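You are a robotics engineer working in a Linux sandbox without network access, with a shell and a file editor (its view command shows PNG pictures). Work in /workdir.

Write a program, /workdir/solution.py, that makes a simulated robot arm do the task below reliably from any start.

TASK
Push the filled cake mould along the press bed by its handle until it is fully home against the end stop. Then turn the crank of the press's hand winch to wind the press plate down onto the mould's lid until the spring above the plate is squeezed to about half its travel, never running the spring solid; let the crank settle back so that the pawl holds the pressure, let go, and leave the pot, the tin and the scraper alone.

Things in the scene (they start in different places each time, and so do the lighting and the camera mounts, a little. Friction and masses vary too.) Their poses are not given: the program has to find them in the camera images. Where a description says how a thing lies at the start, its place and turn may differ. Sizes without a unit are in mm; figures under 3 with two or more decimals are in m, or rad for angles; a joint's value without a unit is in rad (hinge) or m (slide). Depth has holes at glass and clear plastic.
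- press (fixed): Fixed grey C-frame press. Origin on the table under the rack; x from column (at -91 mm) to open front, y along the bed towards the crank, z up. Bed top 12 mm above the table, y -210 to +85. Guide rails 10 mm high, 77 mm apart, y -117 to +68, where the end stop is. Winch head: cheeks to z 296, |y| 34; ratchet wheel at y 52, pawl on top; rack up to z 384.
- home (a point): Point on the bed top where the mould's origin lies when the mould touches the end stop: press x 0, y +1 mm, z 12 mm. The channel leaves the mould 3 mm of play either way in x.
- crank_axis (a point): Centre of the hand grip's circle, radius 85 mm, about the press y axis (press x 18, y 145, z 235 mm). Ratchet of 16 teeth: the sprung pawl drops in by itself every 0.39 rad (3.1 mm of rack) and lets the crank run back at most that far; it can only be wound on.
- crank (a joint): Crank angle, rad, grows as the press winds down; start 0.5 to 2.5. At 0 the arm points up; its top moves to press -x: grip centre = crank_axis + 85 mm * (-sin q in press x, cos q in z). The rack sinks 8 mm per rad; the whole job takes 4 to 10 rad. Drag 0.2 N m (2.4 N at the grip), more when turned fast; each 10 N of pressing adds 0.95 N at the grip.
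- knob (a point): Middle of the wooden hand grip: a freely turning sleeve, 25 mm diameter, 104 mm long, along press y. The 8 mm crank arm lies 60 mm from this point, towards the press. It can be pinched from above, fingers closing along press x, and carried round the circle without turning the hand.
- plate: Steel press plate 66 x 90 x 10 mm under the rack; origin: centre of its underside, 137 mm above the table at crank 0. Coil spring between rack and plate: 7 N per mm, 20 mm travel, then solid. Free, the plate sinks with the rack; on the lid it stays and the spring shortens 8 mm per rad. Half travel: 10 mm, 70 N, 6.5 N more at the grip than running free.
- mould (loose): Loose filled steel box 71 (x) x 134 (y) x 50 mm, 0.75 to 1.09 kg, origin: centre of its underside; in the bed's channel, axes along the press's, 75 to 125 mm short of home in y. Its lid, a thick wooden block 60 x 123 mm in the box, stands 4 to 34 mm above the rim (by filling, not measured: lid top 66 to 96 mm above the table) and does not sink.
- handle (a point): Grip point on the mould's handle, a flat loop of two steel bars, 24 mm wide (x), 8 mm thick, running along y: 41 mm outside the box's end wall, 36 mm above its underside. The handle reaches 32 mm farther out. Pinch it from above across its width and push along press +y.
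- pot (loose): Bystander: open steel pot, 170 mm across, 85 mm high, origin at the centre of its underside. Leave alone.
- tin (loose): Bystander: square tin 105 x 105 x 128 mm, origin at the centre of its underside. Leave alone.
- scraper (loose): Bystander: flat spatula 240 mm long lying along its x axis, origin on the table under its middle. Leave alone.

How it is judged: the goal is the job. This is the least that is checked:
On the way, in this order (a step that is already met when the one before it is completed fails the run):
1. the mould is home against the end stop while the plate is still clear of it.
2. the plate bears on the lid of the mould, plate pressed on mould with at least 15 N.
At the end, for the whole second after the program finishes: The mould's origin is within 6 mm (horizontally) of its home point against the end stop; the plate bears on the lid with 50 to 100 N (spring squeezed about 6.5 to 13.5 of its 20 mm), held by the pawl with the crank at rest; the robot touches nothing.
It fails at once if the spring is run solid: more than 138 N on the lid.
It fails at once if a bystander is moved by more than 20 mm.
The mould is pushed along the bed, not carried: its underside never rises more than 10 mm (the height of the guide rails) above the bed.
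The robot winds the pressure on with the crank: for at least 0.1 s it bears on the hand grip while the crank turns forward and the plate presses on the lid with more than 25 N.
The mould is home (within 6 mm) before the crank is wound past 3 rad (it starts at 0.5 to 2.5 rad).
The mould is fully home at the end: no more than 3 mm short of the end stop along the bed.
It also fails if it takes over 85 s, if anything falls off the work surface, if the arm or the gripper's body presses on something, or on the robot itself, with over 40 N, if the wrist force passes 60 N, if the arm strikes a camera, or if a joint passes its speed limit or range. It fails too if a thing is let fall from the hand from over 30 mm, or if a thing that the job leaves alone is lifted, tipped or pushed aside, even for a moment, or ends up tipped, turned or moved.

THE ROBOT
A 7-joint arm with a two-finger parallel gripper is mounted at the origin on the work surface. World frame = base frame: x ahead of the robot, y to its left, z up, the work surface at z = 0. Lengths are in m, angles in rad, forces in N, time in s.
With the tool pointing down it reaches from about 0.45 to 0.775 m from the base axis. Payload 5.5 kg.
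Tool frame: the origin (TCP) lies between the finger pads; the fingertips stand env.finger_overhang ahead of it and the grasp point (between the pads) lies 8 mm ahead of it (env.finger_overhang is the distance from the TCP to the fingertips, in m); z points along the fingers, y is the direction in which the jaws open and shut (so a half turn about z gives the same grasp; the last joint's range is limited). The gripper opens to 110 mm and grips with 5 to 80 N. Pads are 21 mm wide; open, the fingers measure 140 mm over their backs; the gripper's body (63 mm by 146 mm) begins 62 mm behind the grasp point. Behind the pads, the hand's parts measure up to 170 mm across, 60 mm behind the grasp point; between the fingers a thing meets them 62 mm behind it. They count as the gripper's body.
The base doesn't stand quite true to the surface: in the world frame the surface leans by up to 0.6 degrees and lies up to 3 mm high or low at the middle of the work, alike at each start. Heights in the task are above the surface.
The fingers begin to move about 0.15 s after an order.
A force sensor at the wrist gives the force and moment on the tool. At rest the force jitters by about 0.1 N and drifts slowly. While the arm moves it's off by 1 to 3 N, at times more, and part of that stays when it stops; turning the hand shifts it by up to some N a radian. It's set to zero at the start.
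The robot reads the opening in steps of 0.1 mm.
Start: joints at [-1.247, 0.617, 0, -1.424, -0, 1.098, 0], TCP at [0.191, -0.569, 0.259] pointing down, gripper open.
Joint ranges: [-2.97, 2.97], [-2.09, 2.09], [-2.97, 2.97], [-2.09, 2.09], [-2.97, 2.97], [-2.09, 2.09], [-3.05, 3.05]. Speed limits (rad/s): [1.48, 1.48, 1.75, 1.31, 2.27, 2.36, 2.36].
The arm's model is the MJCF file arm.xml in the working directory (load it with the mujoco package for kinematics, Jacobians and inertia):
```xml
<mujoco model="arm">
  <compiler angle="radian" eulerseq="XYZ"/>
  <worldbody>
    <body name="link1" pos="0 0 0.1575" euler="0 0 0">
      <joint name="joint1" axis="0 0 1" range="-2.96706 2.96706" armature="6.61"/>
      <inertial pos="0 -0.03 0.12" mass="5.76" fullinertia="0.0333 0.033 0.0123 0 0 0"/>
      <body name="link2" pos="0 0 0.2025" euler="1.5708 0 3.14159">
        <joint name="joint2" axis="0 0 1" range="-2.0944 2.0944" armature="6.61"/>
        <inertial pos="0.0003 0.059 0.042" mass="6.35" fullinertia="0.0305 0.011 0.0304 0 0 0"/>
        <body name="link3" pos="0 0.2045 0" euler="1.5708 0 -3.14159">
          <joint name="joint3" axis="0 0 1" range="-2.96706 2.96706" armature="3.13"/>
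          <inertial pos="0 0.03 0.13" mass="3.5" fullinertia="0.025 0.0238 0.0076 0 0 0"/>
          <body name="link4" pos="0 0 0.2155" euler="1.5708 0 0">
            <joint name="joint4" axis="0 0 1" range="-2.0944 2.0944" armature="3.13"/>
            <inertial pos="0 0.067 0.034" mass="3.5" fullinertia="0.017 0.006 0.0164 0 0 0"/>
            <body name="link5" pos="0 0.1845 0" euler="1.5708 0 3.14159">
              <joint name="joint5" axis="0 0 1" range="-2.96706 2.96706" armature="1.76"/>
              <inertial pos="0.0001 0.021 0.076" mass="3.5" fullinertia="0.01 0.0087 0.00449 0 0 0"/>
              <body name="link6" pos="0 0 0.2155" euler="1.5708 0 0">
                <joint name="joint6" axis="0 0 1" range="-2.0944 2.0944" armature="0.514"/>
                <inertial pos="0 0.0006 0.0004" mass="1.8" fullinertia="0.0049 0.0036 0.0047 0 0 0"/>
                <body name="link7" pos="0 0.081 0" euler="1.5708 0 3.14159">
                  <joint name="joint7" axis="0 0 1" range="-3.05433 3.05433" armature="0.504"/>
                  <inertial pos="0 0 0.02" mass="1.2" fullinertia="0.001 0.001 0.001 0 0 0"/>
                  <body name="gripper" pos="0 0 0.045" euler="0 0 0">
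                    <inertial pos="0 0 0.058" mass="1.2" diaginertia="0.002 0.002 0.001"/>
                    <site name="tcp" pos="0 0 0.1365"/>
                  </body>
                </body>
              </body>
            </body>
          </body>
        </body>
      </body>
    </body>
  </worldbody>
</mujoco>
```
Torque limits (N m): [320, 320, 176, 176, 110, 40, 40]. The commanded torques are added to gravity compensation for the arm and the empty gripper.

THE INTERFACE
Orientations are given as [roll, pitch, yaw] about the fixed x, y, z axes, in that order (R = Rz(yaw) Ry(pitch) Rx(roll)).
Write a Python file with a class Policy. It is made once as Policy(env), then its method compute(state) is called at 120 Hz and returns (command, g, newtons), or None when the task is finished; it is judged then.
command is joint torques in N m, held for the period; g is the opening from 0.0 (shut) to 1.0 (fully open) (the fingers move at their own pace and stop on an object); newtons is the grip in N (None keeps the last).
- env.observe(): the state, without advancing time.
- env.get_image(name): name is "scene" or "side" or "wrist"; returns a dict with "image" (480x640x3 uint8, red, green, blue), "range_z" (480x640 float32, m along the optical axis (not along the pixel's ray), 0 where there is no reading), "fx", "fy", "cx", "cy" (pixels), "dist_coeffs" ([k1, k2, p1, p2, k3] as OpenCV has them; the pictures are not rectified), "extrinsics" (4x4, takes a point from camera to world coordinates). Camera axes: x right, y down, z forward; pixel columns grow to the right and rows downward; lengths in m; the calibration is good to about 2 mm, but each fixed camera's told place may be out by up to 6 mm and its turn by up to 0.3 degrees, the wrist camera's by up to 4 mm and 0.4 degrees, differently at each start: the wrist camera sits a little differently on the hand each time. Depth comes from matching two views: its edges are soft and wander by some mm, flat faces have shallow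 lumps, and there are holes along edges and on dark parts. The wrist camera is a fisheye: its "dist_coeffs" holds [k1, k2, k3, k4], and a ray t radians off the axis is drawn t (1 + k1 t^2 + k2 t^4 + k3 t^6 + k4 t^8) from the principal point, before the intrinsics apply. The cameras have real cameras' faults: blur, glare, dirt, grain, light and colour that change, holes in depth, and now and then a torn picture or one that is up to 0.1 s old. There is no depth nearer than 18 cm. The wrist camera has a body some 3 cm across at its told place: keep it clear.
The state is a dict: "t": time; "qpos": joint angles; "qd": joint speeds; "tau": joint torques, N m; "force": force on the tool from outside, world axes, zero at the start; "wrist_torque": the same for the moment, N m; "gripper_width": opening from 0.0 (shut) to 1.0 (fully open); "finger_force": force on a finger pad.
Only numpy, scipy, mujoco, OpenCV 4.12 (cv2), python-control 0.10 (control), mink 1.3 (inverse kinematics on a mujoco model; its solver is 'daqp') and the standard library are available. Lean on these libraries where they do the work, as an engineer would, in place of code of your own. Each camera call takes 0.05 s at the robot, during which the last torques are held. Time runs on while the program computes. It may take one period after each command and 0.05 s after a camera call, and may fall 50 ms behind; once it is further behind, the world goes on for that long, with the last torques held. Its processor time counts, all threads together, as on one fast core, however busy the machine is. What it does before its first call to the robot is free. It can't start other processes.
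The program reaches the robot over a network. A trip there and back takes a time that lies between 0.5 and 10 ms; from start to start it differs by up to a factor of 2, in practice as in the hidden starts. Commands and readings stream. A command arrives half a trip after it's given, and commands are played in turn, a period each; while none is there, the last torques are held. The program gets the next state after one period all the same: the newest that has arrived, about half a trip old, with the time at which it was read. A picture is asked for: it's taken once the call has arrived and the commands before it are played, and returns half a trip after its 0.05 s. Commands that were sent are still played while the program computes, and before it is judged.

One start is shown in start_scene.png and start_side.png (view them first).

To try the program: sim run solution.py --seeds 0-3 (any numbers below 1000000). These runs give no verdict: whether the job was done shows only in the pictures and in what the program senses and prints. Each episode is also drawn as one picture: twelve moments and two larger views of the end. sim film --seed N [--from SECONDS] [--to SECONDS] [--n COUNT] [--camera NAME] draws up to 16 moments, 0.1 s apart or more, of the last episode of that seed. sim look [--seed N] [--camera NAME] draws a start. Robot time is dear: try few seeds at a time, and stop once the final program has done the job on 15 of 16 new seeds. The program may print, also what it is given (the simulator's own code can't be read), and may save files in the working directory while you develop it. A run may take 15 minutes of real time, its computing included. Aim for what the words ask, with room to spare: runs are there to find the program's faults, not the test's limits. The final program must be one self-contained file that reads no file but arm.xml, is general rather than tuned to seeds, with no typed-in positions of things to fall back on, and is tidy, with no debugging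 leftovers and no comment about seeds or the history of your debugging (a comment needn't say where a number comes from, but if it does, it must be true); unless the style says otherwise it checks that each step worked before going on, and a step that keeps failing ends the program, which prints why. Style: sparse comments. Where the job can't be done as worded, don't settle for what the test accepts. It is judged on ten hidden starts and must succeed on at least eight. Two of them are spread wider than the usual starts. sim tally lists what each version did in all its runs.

View /workdir/start_scene.png

View /workdir/start_side.png

```bash
cd /workdir; ls -la; sim --help; sim run --help; sim look --help; sim film --help; nproc
```

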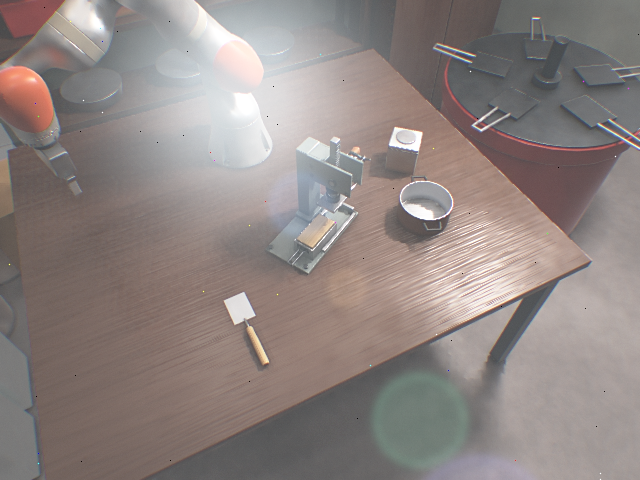

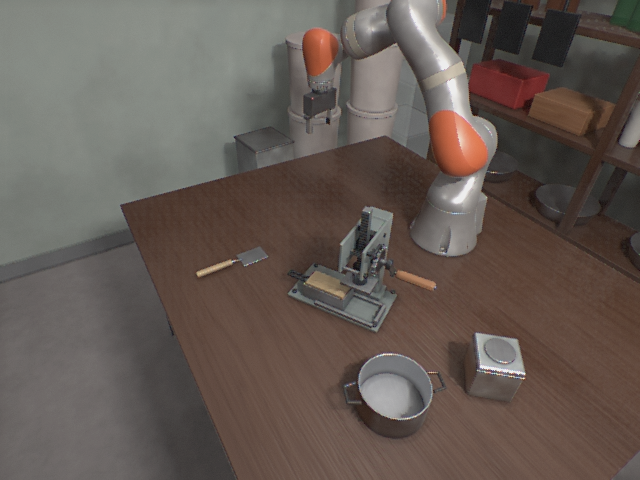

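```text
total 820
drwxr-xr-x  3 agent agent   4096 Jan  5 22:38 .
drwxr-xr-x 23 root  root    4096 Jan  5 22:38 ..
-rw-r--r--  1 agent agent   2241 Jan  1  1970 arm.xml
drwxr-xr-x  2 agent agent   4096 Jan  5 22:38 pics
-rw-r--r--  1 agent agent 420312 Jan  1  1970 start_scene.png
-rw-r--r--  1 agent agent 398916 Jan  1  1970 start_side.png
usage: sim [-h] {run,look,film,tally} ...

positional arguments:
  {run,look,film,tally}

options:
  -h, --help            show this help message and exit
usage: sim run [-h] [--seeds SEEDS] [--film] program

positional arguments:
  program

options:
  -h, --help     show this help message and exit
  --seeds SEEDS
  --film
usage: sim look [-h] [--seed SEED] [--camera CAMERA]

options:
  -h, --help       show this help message and exit
  --seed SEED
  --camera CAMERA
usage: sim film [-h] [--seed SEED] [--from START] [--to STOP] [--n N]
                [--camera CAMERA]

options:
  -h, --help       show this help message and exit
  --seed SEED
  --from START
  --to STOP
  --n N
  --camera CAMERA
4
```

```bash
cd /workdir; mkdir -p data; cat > cap.py <<'E'
import numpy as np, pickle, os, time
class Policy:
    def __init__(s, env):
        s.env=env
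    def compute(s, st):
        d={n:s.env.get_image(n) for n in ('scene','side','wrist')}
        d['st']=st
        print(st, s.env.finger_overhang, [a for a in dir(s.env) if a[0]!='_'])
        name='data/cap_%d.pkl'%int(abs(d['scene']['extrinsics'][0,3])*1e6)
        print(name)
        for n in ('scene','side','wrist'):
            print(n,{k:np.round(v,4).tolist() for k,v in d[n].items() if k not in('image','range_z')})
        pickle.dump(d,open(name,'wb'))
        return None
E
sim run cap.py --seeds 0-7; ls data pics; sim tally
```

```text
seed 0: ran (1.47 s)
  peaks (forces smoothed over 0.04 s; joint_speed as a share of its limit): {'wrist_N': 0.5, 'joint_speed': 0.01}
  printed:
    {'t': 0.0, 'qpos': array([-1.24700061e+00,  6.17861354e-01,  1.24470724e-05, -1.42482296e+00,
            1.89038627e-05,  1.09829817e+00,  3.01649307e-06]), 'qd': array([-6.44474276e-04, -2.68738195e-04, -5.31005134e-04, -2.19324068e-05,
            3.02187985e-04,  9.93229475e-04,  9.75007560e-05]), 'tau': array([-1.24410286e-01, -5.99641334e+01, -5.43159675e-01,  2.48315248e+01,
           -6.44975921e-01, -2.71608971e-02,  5.80275379e-03]), 'force': array([0., 0., 0.]), 'wrist_torque': array([-0.00224233, -0.00145042, -0.00337282]), 'finger_force': 0.0, 'gripper_width': 1.0004615384615385} 0.021 ['Unreachable', 'finger_overhang', 'get_image', 'observe']
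    data/cap_1380027.pkl
    scene {'fx': 489.59, 'fy': 489.59, 'cx': 316.41, 'cy': 217.19, 'dist_coeffs': [0.0, 0.0, 0.0, 0.0, 0.0], 'extrinsics': [[0.4233, 0.6889, -0.5885, 1.38], [0.9059, -0.3142, 0.2838, -0.3636], [0.0106, -0.6533, -0.757, 1.2475], [0.0, 0.0, 0.0, 1.0]]}
    side {'fx': 413.6, 'fy': 413.6, 'cx': 319.5, 'cy': 239.5, 'dist_coeffs': [-0.0, 0.0, 0.0, 0.0, 0.0], 'extrinsics': [[-0.8574, 0.3179, -0.4047, 1.0308], [0.5142, 0.5618, -0.648, 0.7568], [0.0214, -0.7637, -0.6452, 0.9237], [0.0, 0.0, 0.0, 1.0]]}
    wrist {'fx': 178.2133, 'fy': 178.2133, 'cx': 320.4067, 'cy': 242.6867, 'dist_coeffs': [0.0748, -0.0302, 0.0038, -0.0005], 'extrinsics': [[-0.9483, -0.3045, -0.0893, 0.227], [-0.3173, 0.9106, 0.2649, -0.6323], [0.0006, 0.2796, -0.9601, 0.3752], [0.0, 0.0, 0.0, 1.0]]}
seed 1: ran (1.47 s)
  peaks (forces smoothed over 0.04 s; joint_speed as a share of its limit): {'wrist_N': 0.5, 'joint_speed': 0.01}
  printed:
    {'t': 0.0, 'qpos': array([-1.24699859e+00,  6.17863205e-01,  9.63085551e-06, -1.42482497e+00,
            1.94743152e-05,  1.09830351e+00, -9.74976080e-07]), 'qd': array([-5.50841157e-04, -3.09435992e-05,  6.90620749e-04,  5.31996529e-04,
            3.82563285e-04,  5.07200491e-04,  2.80945101e-04]), 'tau': array([-1.23554997e-01, -5.99577693e+01, -5.40100190e-01,  2.48391006e+01,
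           -6.39306807e-01, -2.47166134e-02,  5.70310814e-03]), 'force': array([0., 0., 0.]), 'wrist_torque': array([ 0.00332833, -0.00761508,  0.002253  ]), 'finger_force': 0.0, 'gripper_width': 1.0004615384615385} 0.021 ['Unreachable', 'finger_overhang', 'get_image', 'observe']
    data/cap_1382799.pkl
    scene {'fx': 489.59, 'fy': 489.59, 'cx': 316.41, 'cy': 217.19, 'dist_coeffs': [0.0, 0.0, 0.0, 0.0, 0.0], 'extrinsics': [[0.4455, 0.669, -0.595, 1.3828], [0.8952, -0.3223, 0.3079, -0.3847], [0.0142, -0.6698, -0.7424, 1.209], [0.0, 0.0, 0.0, 1.0]]}
    side {'fx': 413.6, 'fy': 413.6, 'cx': 319.5, 'cy': 239.5, 'dist_coeffs': [-0.0, 0.0, 0.0, 0.0, 0.0], 'extrinsics': [[-0.8406, 0.3609, -0.404, 1.0304], [0.5416, 0.5421, -0.6425, 0.7711], [-0.0128, -0.7589, -0.6511, 0.9382], [0.0, 0.0, 0.0, 1.0]]}
    wrist {'fx': 178.2133, 'fy': 178.2133, 'cx': 320.4067, 'cy': 242.6867, 'dist_coeffs': [0.0748, -0.0302, 0.0038, -0.0005], 'extrinsics': [[-0.9483, -0.3045, -0.0893, 0.227], [-0.3173, 0.9106, 0.2649, -0.6323], [0.0006, 0.2796, -0.9601, 0.3752], [0.0, 0.0, 0.0, 1.0]]}
seed 2: ran (1.46 s)
  peaks (forces smoothed over 0.04 s; joint_speed as a share of its limit): {'wrist_N': 0.49, 'joint_speed': 0.01}
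  printed:
    {'t': 0.0, 'qpos': array([-1.24699587e+00,  6.17863274e-01,  1.09296446e-05, -1.42482315e+00,
            1.72772688e-05,  1.09830513e+00,  3.70825612e-07]), 'qd': array([ 3.94981432e-04,  2.24531035e-04,  3.83009875e-04, -4.88736122e-04,
            3.03519486e-04,  1.80486433e-04,  8.30161898e-05]), 'tau': array([-1.24525098e-01, -5.99636108e+01, -5.49611932e-01,  2.48314554e+01,
           -6.43232391e-01, -2.67289706e-02, -1.08109264e-03]), 'force': array([0., 0., 0.]), 'wrist_torque': array([ 0.00083823,  0.0043731 , -0.00238175]), 'finger_force': 0.0, 'gripper_width': 1.0004615384615385} 0.021 ['Unreachable', 'finger_overhang', 'get_image', 'observe']
    data/cap_1399327.pkl
    scene {'fx': 489.59, 'fy': 489.59, 'cx': 316.41, 'cy': 217.19, 'dist_coeffs': [0.0, 0.0, 0.0, 0.0, 0.0], 'extrinsics': [[0.4226, 0.6837, -0.5949, 1.3993], [0.9063, -0.324, 0.2714, -0.3573], [-0.0072, -0.6539, -0.7566, 1.2333], [0.0, 0.0, 0.0, 1.0]]}
    side {'fx': 413.6, 'fy': 413.6, 'cx': 319.5, 'cy': 239.5, 'dist_coeffs': [-0.0, 0.0, 0.0, 0.0, 0.0], 'extrinsics': [[-0.8685, 0.3226, -0.3763, 1.0266], [0.4956, 0.5778, -0.6485, 0.7748], [0.0083, -0.7497, -0.6617, 0.96], [0.0, 0.0, 0.0, 1.0]]}
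    wrist {'fx': 178.2133, 'fy': 178.2133, 'cx': 320.4067, 'cy': 242.6867, 'dist_coeffs': [0.0748, -0.0302, 0.0038, -0.0005], 'extrinsics': [[-0.9483, -0.3045, -0.0893, 0.227], [-0.3173, 0.9106, 0.2649, -0.6324], [0.0006, 0.2796, -0.9601, 0.3752], [0.0, 0.0, 0.0, 1.0]]}
seed 3: ran (1.47 s)
  peaks (forces smoothed over 0.04 s; joint_speed as a share of its limit): {'wrist_N': 0.5, 'joint_speed': 0.01}
  printed:
    {'t': 0.0, 'qpos': array([-1.24699783e+00,  6.17862911e-01,  8.91269122e-06, -1.42482338e+00,
            2.21921981e-05,  1.09830245e+00,  1.00759631e-06]), 'qd': array([ 6.07501640e-05,  3.50903184e-04, -1.27074680e-04, -3.39652562e-04,
           -6.69646367e-06, -3.68425685e-04, -4.84730042e-07]), 'tau': array([-1.18063816e-01, -5.99608931e+01, -5.46289274e-01,  2.48256433e+01,
           -6.43397847e-01, -2.30350518e-02,  7.03133578e-03]), 'force': array([0., 0., 0.]), 'wrist_torque': array([-0.00221515, -0.00307946, -0.00470903]), 'finger_force': 0.0, 'gripper_width': 1.0004615384615385} 0.021 ['Unreachable', 'finger_overhang', 'get_image', 'observe']
    data/cap_1398552.pkl
    scene {'fx': 489.59, 'fy': 489.59, 'cx': 316.41, 'cy': 217.19, 'dist_coeffs': [0.0, 0.0, 0.0, 0.0, 0.0], 'extrinsics': [[0.4238, 0.6855, -0.5921, 1.3986], [0.9058, -0.3192, 0.2788, -0.3728], [0.0021, -0.6544, -0.7561, 1.2345], [0.0, 0.0, 0.0, 1.0]]}
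    side {'fx': 413.6, 'fy': 413.6, 'cx': 319.5, 'cy': 239.5, 'dist_coeffs': [-0.0, 0.0, 0.0, 0.0, 0.0], 'extrinsics': [[-0.8625, 0.312, -0.3985, 1.0103], [0.506, 0.5452, -0.6684, 0.7807], [0.0087, -0.7781, -0.6281, 0.9246], [0.0, 0.0, 0.0, 1.0]]}
    wrist {'fx': 178.2133, 'fy': 178.2133, 'cx': 320.4067, 'cy': 242.6867, 'dist_coeffs': [0.0748, -0.0302, 0.0038, -0.0005], 'extrinsics': [[-0.9483, -0.3045, -0.0893, 0.227], [-0.3173, 0.9106, 0.2649, -0.6324], [0.0006, 0.2796, -0.9601, 0.3752], [0.0, 0.0, 0.0, 1.0]]}
seed 4: ran (1.46 s)
  peaks (forces smoothed over 0.04 s; joint_speed as a share of its limit): {'wrist_N': 0.49, 'joint_speed': 0.01}
  printed:
    {'t': 0.0, 'qpos': array([-1.24699811e+00,  6.17863290e-01,  1.03594037e-05, -1.42482176e+00,
            1.98955588e-05,  1.09830231e+00, -3.37459127e-06]), 'qd': array([-1.89298049e-04, -2.87896006e-04, -2.94672914e-04,  1.29079451e-04,
            2.38880677e-04, -1.07092650e-04, -2.14490797e-06]), 'tau': array([-1.22241208e-01, -5.99687614e+01, -5.48614945e-01,  2.48326225e+01,
           -6.46292983e-01, -1.83506820e-02, -2.62280987e-03]), 'force': array([0., 0., 0.]), 'wrist_torque': array([ 0.00874663, -0.0062822 ,  0.00939288]), 'finger_force': 0.0, 'gripper_width': 1.0004615384615385} 0.021 ['Unreachable', 'finger_overhang', 'get_image', 'observe']
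    data/cap_1396123.pkl
    scene {'fx': 489.59, 'fy': 489.59, 'cx': 316.41, 'cy': 217.19, 'dist_coeffs': [0.0, 0.0, 0.0, 0.0, 0.0], 'extrinsics': [[0.4216, 0.673, -0.6078, 1.3961], [0.9068, -0.3132, 0.2822, -0.3477], [-0.0005, -0.6701, -0.7423, 1.2343], [0.0, 0.0, 0.0, 1.0]]}
    side {'fx': 413.6, 'fy': 413.6, 'cx': 319.5, 'cy': 239.5, 'dist_coeffs': [-0.0, 0.0, 0.0, 0.0, 0.0], 'extrinsics': [[-0.8318, 0.3525, -0.4289, 1.046], [0.555, 0.5441, -0.6292, 0.7438], [0.0115, -0.7614, -0.6482, 0.9526], [0.0, 0.0, 0.0, 1.0]]}
    wrist {'fx': 178.2133, 'fy': 178.2133, 'cx': 320.4067, 'cy': 242.6867, 'dist_coeffs': [0.0748, -0.0302, 0.0038, -0.0005], 'extrinsics': [[-0.9483, -0.3045, -0.0893, 0.227], [-0.3173, 0.9106, 0.2649, -0.6323], [0.0006, 0.2796, -0.9601, 0.3752], [0.0, 0.0, 0.0, 1.0]]}
seed 5: ran (1.47 s)
  peaks (forces smoothed over 0.04 s; joint_speed as a share of its limit): {'wrist_N': 0.5, 'joint_speed': 0.01}
  printed:
    {'t': 0.0, 'qpos': array([-1.24699767e+00,  6.17861149e-01,  9.83431900e-06, -1.42482646e+00,
            2.02791738e-05,  1.09829977e+00, -3.98621905e-06]), 'qd': array([-3.18228853e-04, -5.71141792e-04,  1.93997833e-04, -3.19140292e-05,
            2.75542621e-04, -7.86404057e-04, -3.73386323e-04]), 'tau': array([-1.19586733e-01, -5.99703071e+01, -5.42782091e-01,  2.48227139e+01,
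           -6.47441411e-01, -2.83094996e-02,  8.39987171e-03]), 'force': array([0., 0., 0.]), 'wrist_torque': array([-0.00073919,  0.00197858,  0.00317168]), 'finger_force': 0.0, 'gripper_width': 1.0004615384615385} 0.021 ['Unreachable', 'finger_overhang', 'get_image', 'observe']
    data/cap_1386351.pkl
    scene {'fx': 489.59, 'fy': 489.59, 'cx': 316.41, 'cy': 217.19, 'dist_coeffs': [0.0, 0.0, 0.0, 0.0, 0.0], 'extrinsics': [[0.4208, 0.6894, -0.5896, 1.3864], [0.9069, -0.3056, 0.2899, -0.3757], [0.0197, -0.6567, -0.7539, 1.2333], [0.0, 0.0, 0.0, 1.0]]}
    side {'fx': 413.6, 'fy': 413.6, 'cx': 319.5, 'cy': 239.5, 'dist_coeffs': [-0.0, 0.0, 0.0, 0.0, 0.0], 'extrinsics': [[-0.8481, 0.3505, -0.3972, 1.0134], [0.5296, 0.5398, -0.6543, 0.7677], [-0.0149, -0.7653, -0.6435, 0.9437], [0.0, 0.0, 0.0, 1.0]]}
    wrist {'fx': 178.2133, 'fy': 178.2133, 'cx': 320.4067, 'cy': 242.6867, 'dist_coeffs': [0.0748, -0.0302, 0.0038, -0.0005], 'extrinsics': [[-0.9483, -0.3045, -0.0893, 0.227], [-0.3173, 0.9106, 0.2649, -0.6324], [0.0006, 0.2796, -0.9601, 0.3752], [0.0, 0.0, 0.0, 1.0]]}
seed 6: ran (1.47 s)
  peaks (forces smoothed over 0.04 s; joint_speed as a share of its limit): {'wrist_N': 0.5, 'joint_speed': 0.01}
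  printed:
    {'t': 0.0, 'qpos': array([-1.24700079e+00,  6.17860817e-01,  9.76137986e-06, -1.42482425e+00,
            1.66061637e-05,  1.09830478e+00, -4.92259775e-07]), 'qd': array([ 3.80437814e-05, -3.38021953e-04, -2.05044121e-04,  1.76441330e-04,
            1.23626786e-04, -1.46212574e-04,  5.84930974e-05]), 'tau': array([-1.16844091e-01, -5.99580990e+01, -5.42888074e-01,  2.48326665e+01,
           -6.50253572e-01, -2.34667864e-02,  1.25977496e-03]), 'force': array([0., 0., 0.]), 'wrist_torque': array([0.00384803, 0.00140034, 0.00178474]), 'finger_force': 0.0, 'gripper_width': 1.0004615384615385} 0.021 ['Unreachable', 'finger_overhang', 'get_image', 'observe']
    data/cap_1381685.pkl
    scene {'fx': 489.59, 'fy': 489.59, 'cx': 316.41, 'cy': 217.19, 'dist_coeffs': [0.0, 0.0, 0.0, 0.0, 0.0], 'extrinsics': [[0.4359, 0.6812, -0.5882, 1.3817], [0.8999, -0.3228, 0.293, -0.3694], [0.0097, -0.6571, -0.7537, 1.24], [0.0, 0.0, 0.0, 1.0]]}
    side {'fx': 413.6, 'fy': 413.6, 'cx': 319.5, 'cy': 239.5, 'dist_coeffs': [-0.0, 0.0, 0.0, 0.0, 0.0], 'extrinsics': [[-0.85, 0.3193, -0.419, 1.0309], [0.5263, 0.5489, -0.6494, 0.7573], [0.0226, -0.7725, -0.6346, 0.937], [0.0, 0.0, 0.0, 1.0]]}
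    wrist {'fx': 178.2133, 'fy': 178.2133, 'cx': 320.4067, 'cy': 242.6867, 'dist_coeffs': [0.0748, -0.0302, 0.0038, -0.0005], 'extrinsics': [[-0.9483, -0.3045, -0.0893, 0.227], [-0.3173, 0.9106, 0.2649, -0.6323], [0.0006, 0.2796, -0.9601, 0.3752], [0.0, 0.0, 0.0, 1.0]]}
seed 7: ran (1.47 s)
  peaks (forces smoothed over 0.04 s; joint_speed as a share of its limit): {'wrist_N': 0.5, 'joint_speed': 0.01}
  printed:
    {'t': 0.0, 'qpos': array([-1.24700005e+00,  6.17863359e-01,  9.33110936e-06, -1.42482724e+00,
            1.99118378e-05,  1.09830043e+00, -5.98406667e-07]), 'qd': array([ 2.48177755e-05,  5.26508583e-05,  5.24744969e-04, -3.88896523e-04,
            2.29256521e-04,  2.71672447e-04, -2.41924916e-04]), 'tau': array([-1.11351659e-01, -5.99680238e+01, -5.53472656e-01,  2.48385558e+01,
           -6.46760912e-01, -3.40030189e-02,  6.27050616e-03]), 'force': array([0., 0., 0.]), 'wrist_torque': array([-0.00469718,  0.00314563,  0.00852172]), 'finger_force': 0.0, 'gripper_width': 1.0004615384615385} 0.021 ['Unreachable', 'finger_overhang', 'get_image', 'observe']
    data/cap_1374254.pkl
    scene {'fx': 489.59, 'fy': 489.59, 'cx': 316.41, 'cy': 217.19, 'dist_coeffs': [0.0, 0.0, 0.0, 0.0, 0.0], 'extrinsics': [[0.455, 0.6647, -0.5926, 1.3743], [0.8904, -0.3486, 0.2927, -0.3805], [-0.0121, -0.6608, -0.7505, 1.2083], [0.0, 0.0, 0.0, 1.0]]}
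    side {'fx': 413.6, 'fy': 413.6, 'cx': 319.5, 'cy': 239.5, 'dist_coeffs': [-0.0, 0.0, 0.0, 0.0, 0.0], 'extrinsics': [[-0.8343, 0.3789, -0.4005, 1.0124], [0.5511, 0.5504, -0.6272, 0.7524], [-0.0172, -0.744, -0.668, 0.9441], [0.0, 0.0, 0.0, 1.0]]}
    wrist {'fx': 178.2133, 'fy': 178.2133, 'cx': 320.4067, 'cy': 242.6867, 'dist_coeffs': [0.0748, -0.0302, 0.0038, -0.0005], 'extrinsics': [[-0.9483, -0.3045, -0.0893, 0.227], [-0.3173, 0.9106, 0.2649, -0.6323], [0.0006, 0.2796, -0.9601, 0.3752], [0.0, 0.0, 0.0, 1.0]]}
8 run
data:
cap_1374254.pkl
cap_1380027.pkl
cap_1381685.pkl
cap_1382799.pkl
cap_1386351.pkl
cap_1396123.pkl
cap_1398552.pkl
cap_1399327.pkl

pics:
version 1, cap.py: 8 runs, on seeds 0-7; peak wrist force 0 N, highest fall 0 mm, largest shift of a thing to be left alone 0 mm
The program as it stands hasn't run.
```

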